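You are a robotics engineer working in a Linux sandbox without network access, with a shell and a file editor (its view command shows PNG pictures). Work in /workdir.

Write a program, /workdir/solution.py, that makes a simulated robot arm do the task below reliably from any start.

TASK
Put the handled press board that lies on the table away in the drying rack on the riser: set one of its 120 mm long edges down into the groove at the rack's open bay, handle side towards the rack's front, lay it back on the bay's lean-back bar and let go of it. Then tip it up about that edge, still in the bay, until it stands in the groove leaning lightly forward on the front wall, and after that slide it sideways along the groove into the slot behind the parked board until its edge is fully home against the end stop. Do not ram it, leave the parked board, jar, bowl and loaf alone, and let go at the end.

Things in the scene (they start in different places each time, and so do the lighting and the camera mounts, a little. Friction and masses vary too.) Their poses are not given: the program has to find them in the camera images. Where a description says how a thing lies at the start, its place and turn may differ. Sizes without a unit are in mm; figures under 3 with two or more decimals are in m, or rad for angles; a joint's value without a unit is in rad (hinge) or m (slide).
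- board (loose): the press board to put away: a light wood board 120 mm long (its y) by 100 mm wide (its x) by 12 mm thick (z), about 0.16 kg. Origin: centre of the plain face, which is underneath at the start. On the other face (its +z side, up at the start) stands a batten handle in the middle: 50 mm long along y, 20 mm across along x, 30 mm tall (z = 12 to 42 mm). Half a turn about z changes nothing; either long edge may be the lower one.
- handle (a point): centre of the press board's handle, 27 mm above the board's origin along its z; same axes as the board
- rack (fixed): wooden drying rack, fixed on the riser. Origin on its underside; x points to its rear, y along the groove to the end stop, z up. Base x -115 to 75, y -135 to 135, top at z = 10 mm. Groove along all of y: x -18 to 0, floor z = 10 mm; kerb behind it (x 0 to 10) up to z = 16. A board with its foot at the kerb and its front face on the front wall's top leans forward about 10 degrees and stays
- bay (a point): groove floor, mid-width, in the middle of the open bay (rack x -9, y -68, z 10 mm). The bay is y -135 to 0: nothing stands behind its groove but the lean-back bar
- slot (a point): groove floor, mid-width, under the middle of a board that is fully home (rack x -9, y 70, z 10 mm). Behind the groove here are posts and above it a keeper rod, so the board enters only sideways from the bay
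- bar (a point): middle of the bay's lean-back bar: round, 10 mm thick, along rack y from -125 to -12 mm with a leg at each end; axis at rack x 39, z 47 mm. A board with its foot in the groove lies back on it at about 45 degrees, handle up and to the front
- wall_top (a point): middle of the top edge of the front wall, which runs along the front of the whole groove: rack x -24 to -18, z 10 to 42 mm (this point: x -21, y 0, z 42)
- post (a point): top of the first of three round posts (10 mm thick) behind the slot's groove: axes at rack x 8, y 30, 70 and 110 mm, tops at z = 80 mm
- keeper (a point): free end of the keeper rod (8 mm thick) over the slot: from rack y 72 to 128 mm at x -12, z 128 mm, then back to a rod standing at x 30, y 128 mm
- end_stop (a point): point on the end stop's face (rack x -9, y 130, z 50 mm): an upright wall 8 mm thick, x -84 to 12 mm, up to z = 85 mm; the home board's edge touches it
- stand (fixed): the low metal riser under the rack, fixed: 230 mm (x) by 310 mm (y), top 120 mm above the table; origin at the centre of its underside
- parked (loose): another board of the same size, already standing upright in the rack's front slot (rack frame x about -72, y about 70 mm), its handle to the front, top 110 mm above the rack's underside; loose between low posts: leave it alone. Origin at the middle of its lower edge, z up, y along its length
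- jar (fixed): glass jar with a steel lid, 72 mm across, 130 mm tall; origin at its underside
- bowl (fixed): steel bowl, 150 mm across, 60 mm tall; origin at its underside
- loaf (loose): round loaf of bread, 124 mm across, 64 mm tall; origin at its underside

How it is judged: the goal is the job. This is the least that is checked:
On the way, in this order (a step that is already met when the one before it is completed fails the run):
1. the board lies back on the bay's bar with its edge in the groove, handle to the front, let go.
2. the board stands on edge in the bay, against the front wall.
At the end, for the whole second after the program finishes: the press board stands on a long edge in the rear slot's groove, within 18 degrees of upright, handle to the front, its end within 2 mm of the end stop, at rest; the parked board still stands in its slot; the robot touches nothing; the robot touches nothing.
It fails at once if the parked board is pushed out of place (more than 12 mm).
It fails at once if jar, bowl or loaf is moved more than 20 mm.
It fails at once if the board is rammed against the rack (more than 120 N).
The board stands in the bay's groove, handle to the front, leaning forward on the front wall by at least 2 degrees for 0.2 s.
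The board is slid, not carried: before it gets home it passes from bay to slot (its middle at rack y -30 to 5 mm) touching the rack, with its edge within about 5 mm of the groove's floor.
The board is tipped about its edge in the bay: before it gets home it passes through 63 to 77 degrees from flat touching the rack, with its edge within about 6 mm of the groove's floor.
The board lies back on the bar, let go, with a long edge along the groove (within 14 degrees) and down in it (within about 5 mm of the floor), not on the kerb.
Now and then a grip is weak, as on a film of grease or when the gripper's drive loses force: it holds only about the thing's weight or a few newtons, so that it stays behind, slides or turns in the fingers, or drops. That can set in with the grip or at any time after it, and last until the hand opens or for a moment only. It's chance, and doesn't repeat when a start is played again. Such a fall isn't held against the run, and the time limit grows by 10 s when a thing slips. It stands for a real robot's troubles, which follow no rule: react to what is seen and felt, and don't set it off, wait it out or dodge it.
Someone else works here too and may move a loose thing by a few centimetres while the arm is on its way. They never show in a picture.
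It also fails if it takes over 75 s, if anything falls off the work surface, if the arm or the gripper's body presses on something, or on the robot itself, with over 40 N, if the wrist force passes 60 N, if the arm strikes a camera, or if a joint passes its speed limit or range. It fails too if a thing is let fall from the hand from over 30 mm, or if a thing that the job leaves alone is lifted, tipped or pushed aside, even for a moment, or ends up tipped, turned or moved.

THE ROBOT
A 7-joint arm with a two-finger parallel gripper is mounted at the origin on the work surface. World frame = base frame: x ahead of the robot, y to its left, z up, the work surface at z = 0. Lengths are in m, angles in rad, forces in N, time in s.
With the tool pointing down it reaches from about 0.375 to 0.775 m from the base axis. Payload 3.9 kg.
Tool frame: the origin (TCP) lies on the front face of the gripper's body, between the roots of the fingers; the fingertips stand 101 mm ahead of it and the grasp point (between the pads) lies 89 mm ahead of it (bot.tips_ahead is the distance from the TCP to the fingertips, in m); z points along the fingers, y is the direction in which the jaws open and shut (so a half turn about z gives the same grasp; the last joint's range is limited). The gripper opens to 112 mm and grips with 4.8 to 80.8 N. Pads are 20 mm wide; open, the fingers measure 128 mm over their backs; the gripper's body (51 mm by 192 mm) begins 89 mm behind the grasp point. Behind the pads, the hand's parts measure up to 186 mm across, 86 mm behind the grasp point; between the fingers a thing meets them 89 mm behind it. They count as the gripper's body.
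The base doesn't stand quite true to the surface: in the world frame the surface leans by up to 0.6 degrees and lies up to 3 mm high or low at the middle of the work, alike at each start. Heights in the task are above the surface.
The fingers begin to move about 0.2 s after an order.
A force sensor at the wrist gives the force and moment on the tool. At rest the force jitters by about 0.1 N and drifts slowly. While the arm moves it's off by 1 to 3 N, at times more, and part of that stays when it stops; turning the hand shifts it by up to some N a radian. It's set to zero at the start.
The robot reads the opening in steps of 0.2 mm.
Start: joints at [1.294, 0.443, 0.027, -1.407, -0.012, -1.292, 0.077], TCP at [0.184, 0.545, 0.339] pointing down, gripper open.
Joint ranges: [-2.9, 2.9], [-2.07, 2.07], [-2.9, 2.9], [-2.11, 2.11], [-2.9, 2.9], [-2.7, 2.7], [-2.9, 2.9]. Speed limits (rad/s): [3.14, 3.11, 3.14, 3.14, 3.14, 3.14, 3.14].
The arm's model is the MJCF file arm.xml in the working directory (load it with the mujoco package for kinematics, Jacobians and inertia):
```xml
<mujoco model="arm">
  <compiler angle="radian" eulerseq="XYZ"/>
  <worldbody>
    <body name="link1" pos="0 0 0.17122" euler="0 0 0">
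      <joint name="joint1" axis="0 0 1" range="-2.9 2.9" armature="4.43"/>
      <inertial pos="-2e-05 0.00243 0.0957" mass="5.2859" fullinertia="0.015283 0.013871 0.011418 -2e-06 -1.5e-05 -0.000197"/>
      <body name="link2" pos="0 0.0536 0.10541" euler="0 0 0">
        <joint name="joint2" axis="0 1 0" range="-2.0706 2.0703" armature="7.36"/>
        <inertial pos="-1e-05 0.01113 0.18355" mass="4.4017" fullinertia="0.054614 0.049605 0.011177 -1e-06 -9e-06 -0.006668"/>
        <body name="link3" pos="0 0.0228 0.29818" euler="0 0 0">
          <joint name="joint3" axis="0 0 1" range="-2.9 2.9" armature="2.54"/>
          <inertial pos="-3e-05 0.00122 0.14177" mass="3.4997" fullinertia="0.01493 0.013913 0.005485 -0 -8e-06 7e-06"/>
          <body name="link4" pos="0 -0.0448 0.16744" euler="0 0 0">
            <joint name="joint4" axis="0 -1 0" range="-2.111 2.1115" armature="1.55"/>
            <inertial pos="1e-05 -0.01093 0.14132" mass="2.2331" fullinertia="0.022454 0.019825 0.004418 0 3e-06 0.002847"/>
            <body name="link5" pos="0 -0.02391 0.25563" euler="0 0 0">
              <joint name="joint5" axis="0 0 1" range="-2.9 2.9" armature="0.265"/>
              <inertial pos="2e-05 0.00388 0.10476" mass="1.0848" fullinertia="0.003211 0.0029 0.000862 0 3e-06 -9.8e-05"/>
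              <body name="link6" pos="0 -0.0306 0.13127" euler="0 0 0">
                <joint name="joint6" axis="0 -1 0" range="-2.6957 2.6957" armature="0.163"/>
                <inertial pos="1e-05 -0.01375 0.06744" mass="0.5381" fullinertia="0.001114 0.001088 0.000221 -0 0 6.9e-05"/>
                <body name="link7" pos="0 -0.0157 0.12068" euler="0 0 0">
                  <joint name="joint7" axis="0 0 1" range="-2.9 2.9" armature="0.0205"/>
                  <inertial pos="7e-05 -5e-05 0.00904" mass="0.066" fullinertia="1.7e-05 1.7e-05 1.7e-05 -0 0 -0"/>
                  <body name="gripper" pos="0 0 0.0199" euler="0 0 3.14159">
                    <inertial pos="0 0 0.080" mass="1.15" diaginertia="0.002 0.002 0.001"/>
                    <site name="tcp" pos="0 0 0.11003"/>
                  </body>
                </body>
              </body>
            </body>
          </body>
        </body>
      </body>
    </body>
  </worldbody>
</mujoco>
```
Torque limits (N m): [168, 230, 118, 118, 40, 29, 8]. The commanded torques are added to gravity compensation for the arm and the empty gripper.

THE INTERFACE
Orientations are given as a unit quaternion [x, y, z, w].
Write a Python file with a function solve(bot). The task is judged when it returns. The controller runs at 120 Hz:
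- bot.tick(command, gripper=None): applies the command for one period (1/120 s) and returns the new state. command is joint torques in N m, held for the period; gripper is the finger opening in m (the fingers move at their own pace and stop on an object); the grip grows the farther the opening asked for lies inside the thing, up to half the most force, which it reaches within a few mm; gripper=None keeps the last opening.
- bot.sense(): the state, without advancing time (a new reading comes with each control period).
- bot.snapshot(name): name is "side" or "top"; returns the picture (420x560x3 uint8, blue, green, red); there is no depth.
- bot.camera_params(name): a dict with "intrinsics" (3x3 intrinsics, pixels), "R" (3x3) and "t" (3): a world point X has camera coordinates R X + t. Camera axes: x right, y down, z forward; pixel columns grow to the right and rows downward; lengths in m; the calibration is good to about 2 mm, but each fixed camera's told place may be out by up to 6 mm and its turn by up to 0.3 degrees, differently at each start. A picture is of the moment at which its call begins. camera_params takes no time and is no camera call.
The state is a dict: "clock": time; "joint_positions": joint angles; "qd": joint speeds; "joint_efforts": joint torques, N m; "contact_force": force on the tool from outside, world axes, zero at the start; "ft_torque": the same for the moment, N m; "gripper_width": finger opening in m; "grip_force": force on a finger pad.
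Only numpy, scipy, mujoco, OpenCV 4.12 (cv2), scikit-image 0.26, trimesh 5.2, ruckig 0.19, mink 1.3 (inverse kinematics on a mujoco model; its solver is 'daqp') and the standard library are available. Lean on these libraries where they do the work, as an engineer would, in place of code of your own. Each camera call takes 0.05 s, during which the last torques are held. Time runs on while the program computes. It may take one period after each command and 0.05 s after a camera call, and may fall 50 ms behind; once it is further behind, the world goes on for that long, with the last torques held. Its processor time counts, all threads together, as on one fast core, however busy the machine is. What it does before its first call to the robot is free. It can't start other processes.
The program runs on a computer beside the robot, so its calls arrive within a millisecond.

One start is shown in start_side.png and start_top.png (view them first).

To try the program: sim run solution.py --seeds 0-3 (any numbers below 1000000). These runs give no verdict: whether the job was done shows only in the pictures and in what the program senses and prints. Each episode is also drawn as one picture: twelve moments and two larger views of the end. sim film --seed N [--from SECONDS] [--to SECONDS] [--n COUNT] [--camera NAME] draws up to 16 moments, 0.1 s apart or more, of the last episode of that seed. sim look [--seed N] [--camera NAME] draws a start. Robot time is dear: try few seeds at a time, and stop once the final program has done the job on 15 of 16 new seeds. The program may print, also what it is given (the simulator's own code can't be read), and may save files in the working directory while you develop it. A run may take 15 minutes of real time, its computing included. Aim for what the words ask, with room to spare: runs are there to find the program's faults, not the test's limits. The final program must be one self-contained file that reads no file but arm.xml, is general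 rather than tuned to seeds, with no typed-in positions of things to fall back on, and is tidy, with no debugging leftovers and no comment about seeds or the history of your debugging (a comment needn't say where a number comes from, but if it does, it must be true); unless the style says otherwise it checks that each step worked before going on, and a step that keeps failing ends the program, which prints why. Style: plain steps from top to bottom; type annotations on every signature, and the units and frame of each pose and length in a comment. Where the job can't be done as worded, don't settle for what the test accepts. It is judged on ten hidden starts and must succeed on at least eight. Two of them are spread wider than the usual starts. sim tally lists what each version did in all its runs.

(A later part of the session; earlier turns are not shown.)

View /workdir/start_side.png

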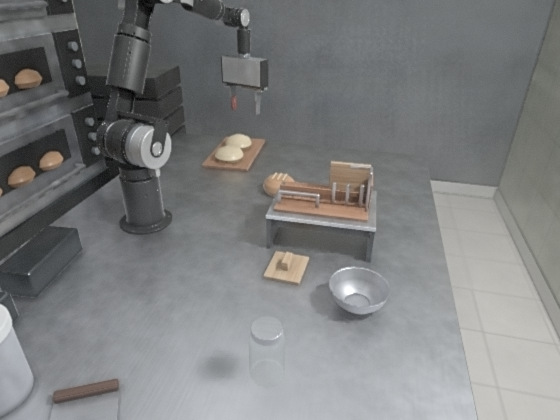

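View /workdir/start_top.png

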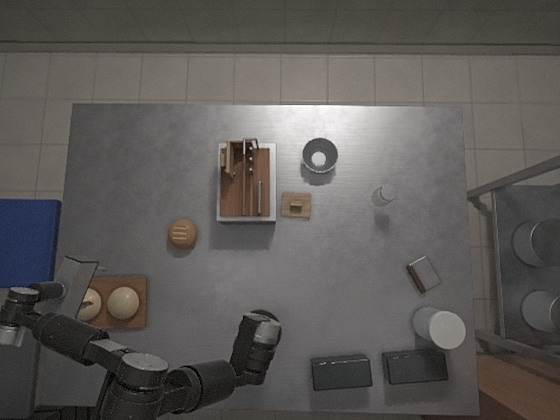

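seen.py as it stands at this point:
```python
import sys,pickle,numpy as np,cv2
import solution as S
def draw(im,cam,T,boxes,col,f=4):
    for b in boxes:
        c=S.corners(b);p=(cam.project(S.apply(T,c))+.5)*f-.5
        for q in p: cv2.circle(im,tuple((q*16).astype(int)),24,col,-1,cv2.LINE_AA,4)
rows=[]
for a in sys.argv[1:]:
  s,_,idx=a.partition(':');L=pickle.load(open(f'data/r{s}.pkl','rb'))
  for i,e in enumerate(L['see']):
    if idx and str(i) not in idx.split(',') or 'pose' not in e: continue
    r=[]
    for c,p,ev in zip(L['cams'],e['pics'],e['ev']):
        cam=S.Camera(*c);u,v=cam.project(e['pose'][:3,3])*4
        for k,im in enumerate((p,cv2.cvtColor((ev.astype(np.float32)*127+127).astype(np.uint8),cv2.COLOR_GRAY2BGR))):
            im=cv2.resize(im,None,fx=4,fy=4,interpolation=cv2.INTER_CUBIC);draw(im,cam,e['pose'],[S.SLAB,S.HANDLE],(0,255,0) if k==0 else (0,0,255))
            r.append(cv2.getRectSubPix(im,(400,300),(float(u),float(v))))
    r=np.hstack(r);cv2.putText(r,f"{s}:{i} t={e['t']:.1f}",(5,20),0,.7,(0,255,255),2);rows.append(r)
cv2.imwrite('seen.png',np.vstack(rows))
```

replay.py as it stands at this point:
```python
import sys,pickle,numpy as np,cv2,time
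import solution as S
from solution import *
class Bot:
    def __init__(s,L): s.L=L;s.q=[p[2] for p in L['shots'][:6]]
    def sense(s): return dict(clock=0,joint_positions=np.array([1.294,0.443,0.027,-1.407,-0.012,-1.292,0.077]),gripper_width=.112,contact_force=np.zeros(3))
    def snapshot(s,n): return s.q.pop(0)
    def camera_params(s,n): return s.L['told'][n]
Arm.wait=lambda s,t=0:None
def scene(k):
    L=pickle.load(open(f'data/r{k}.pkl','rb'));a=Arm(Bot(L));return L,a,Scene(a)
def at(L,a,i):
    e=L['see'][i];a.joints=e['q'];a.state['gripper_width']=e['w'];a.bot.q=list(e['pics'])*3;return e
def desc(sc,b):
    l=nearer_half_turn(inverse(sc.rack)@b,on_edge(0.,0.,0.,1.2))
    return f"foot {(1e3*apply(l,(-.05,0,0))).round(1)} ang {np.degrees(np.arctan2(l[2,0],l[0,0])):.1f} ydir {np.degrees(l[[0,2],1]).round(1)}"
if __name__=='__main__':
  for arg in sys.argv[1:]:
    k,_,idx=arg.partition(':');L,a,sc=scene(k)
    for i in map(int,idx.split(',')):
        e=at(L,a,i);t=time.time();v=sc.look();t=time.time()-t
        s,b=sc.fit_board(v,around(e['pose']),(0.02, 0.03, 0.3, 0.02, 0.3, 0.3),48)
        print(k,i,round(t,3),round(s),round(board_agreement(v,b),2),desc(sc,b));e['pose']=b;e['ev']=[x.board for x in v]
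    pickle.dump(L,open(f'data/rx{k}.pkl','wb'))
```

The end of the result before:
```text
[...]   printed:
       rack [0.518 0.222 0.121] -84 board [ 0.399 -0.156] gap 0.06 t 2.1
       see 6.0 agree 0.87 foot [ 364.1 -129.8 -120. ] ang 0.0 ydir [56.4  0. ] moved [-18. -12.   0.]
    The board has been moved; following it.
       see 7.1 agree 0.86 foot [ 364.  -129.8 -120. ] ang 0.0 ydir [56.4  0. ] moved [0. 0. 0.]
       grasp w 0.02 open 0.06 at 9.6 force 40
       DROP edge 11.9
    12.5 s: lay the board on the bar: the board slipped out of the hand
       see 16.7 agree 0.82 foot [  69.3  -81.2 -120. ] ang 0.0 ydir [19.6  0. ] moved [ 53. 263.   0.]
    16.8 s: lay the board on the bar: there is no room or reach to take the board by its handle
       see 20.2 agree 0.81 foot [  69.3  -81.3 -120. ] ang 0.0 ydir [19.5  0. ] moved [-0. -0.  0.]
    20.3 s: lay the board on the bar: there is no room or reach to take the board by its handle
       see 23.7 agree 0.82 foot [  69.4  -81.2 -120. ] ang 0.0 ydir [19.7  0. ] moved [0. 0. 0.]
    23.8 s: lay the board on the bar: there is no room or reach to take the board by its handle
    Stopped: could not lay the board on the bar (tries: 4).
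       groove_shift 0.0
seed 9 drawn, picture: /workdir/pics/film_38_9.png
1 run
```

```bash
cd /workdir; sim film --seed 14 --from 34.7 --to 36.2 --n 9; python3 seen.py 9:2 14:1,4; python3 - <<'E'
from replay import *
L,a,sc=scene(14);T=L['t']
for t in np.arange(34.8,36.3,.15):
    r=T[min(np.searchsorted(T[:,0],t),len(T)-1)];h=a.hand_at(r[8:15]);l=inverse(sc.rack)@h
    print(round(t,2),(l[:3,3]*1e3).round(),l[:3,2].round(2),l[:3,1].round(2),round(sc.clearance(hand_points(r[28]),[h]),3),r[8:15].round(2),r[22:25].round())
E
```

View /workdir/seen.png

```text
picture: /workdir/pics/part_1_14.png
Traceback (most recent call last):
  File "/workdir/seen.py", line 9, in <module>
    s,_,idx=a.partition(':');L=pickle.load(open(f'data/r{s}.pkl','rb'))
                                           ~~~~^^^^^^^^^^^^^^^^^^^^^^^
FileNotFoundError: [Errno 2] No such file or directory: 'data/r14.pkl'
Traceback (most recent call last):
  File "<stdin>", line 2, in <module>
  File "/workdir/replay.py", line 11, in scene
    L=pickle.load(open(f'data/r{k}.pkl','rb'));a=Arm(Bot(L));return L,a,Scene(a)
                  ~~~~^^^^^^^^^^^^^^^^^^^^^^^
FileNotFoundError: [Errno 2] No such file or directory: 'data/r14.pkl'
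```

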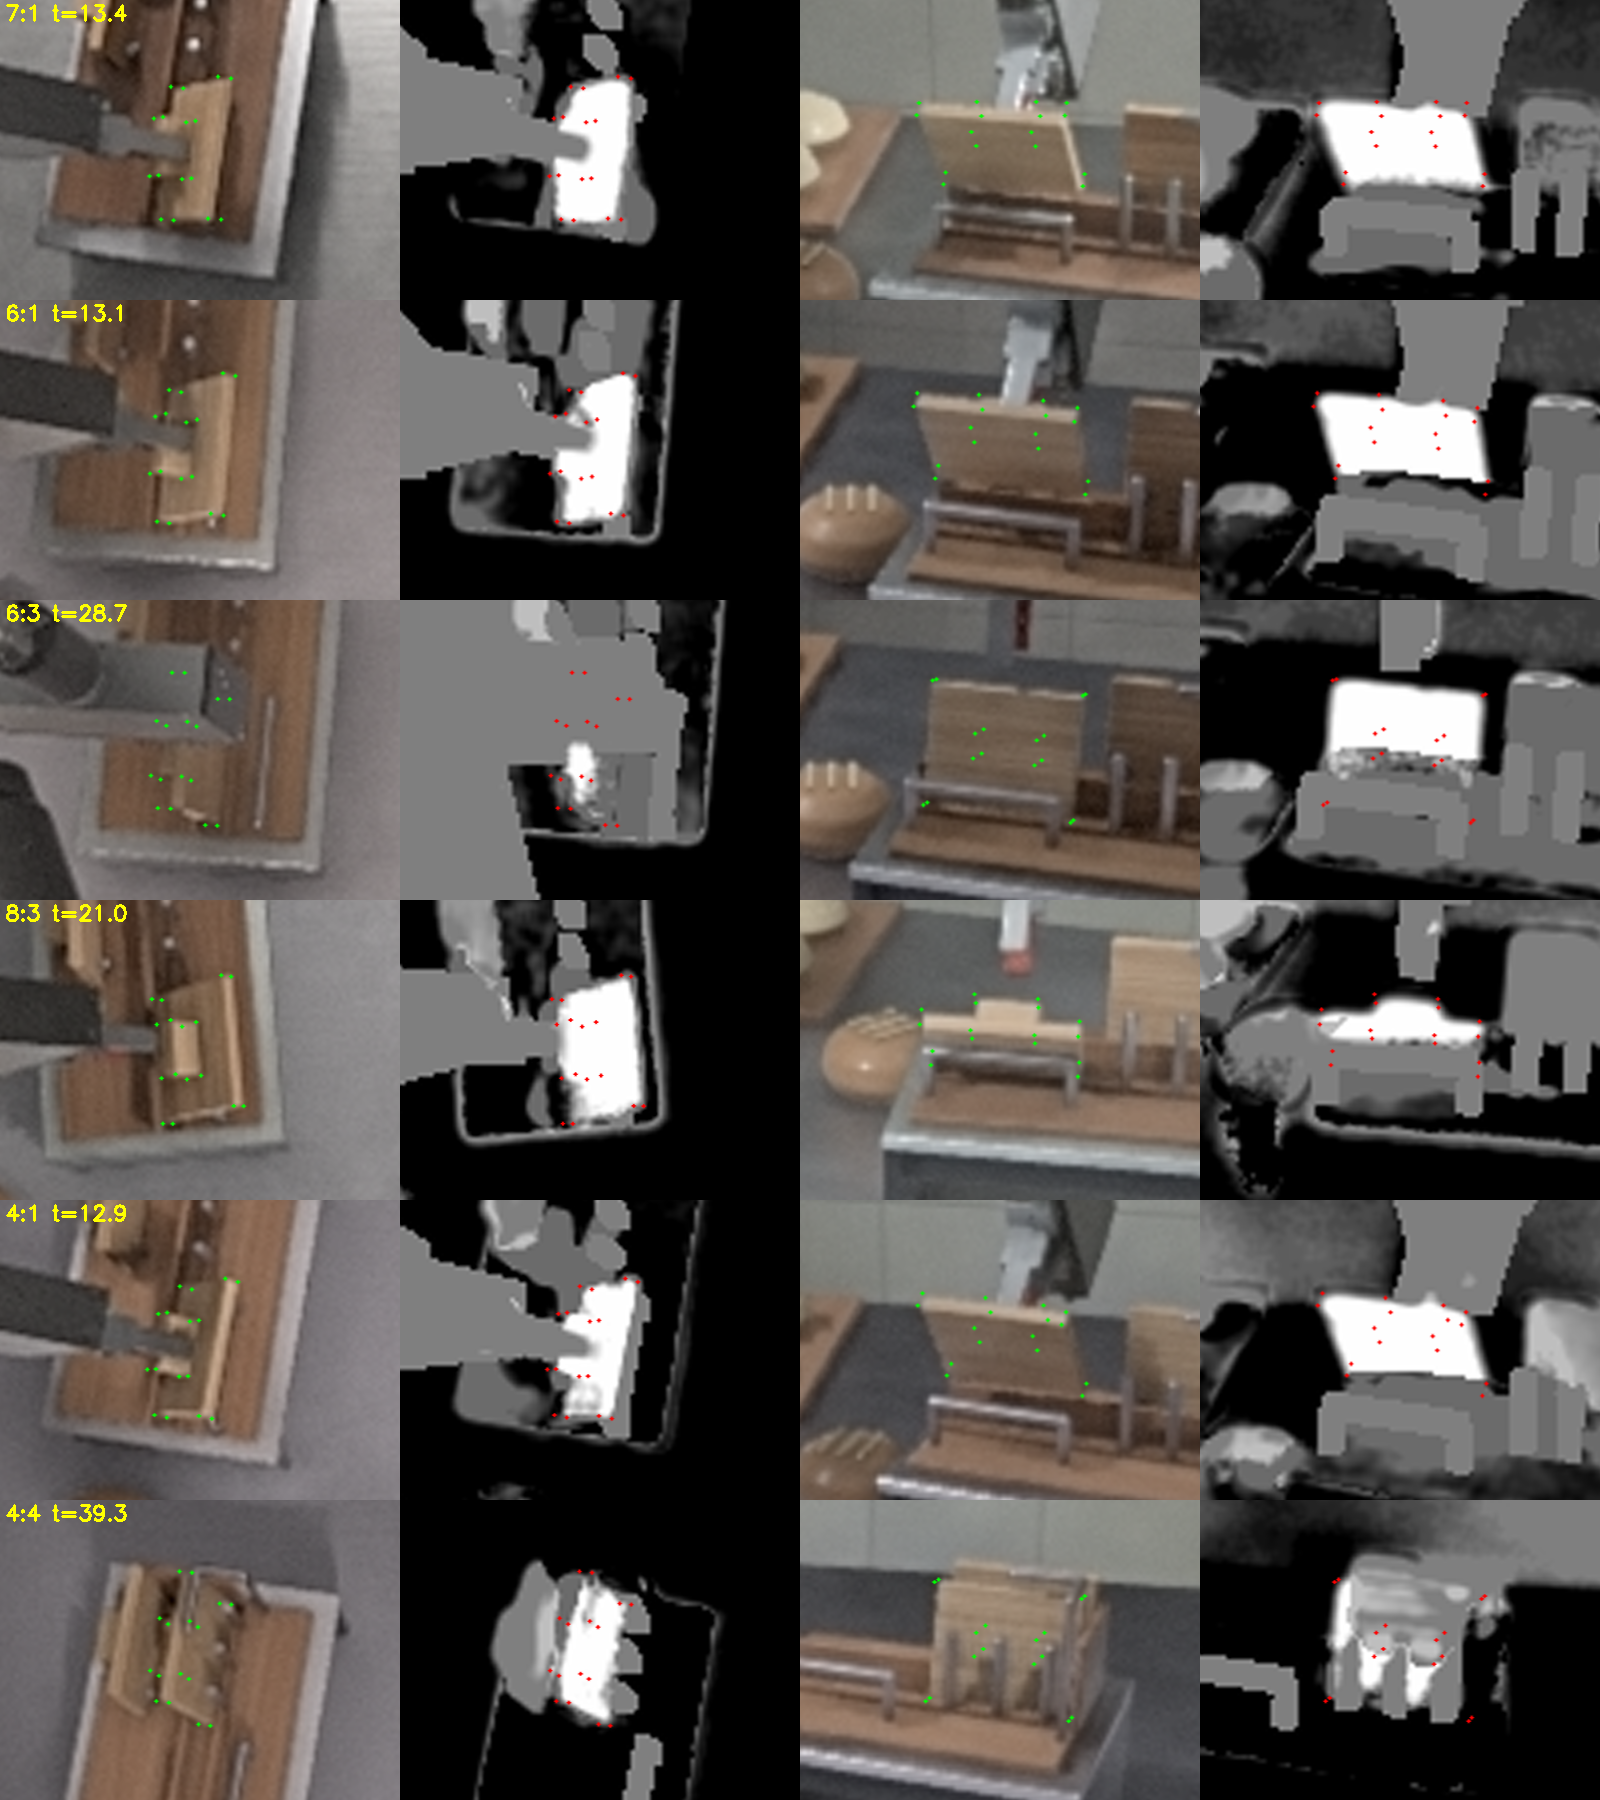

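View /workdir/pics/part_1_14.png

View /workdir/pics/film_36_14.png

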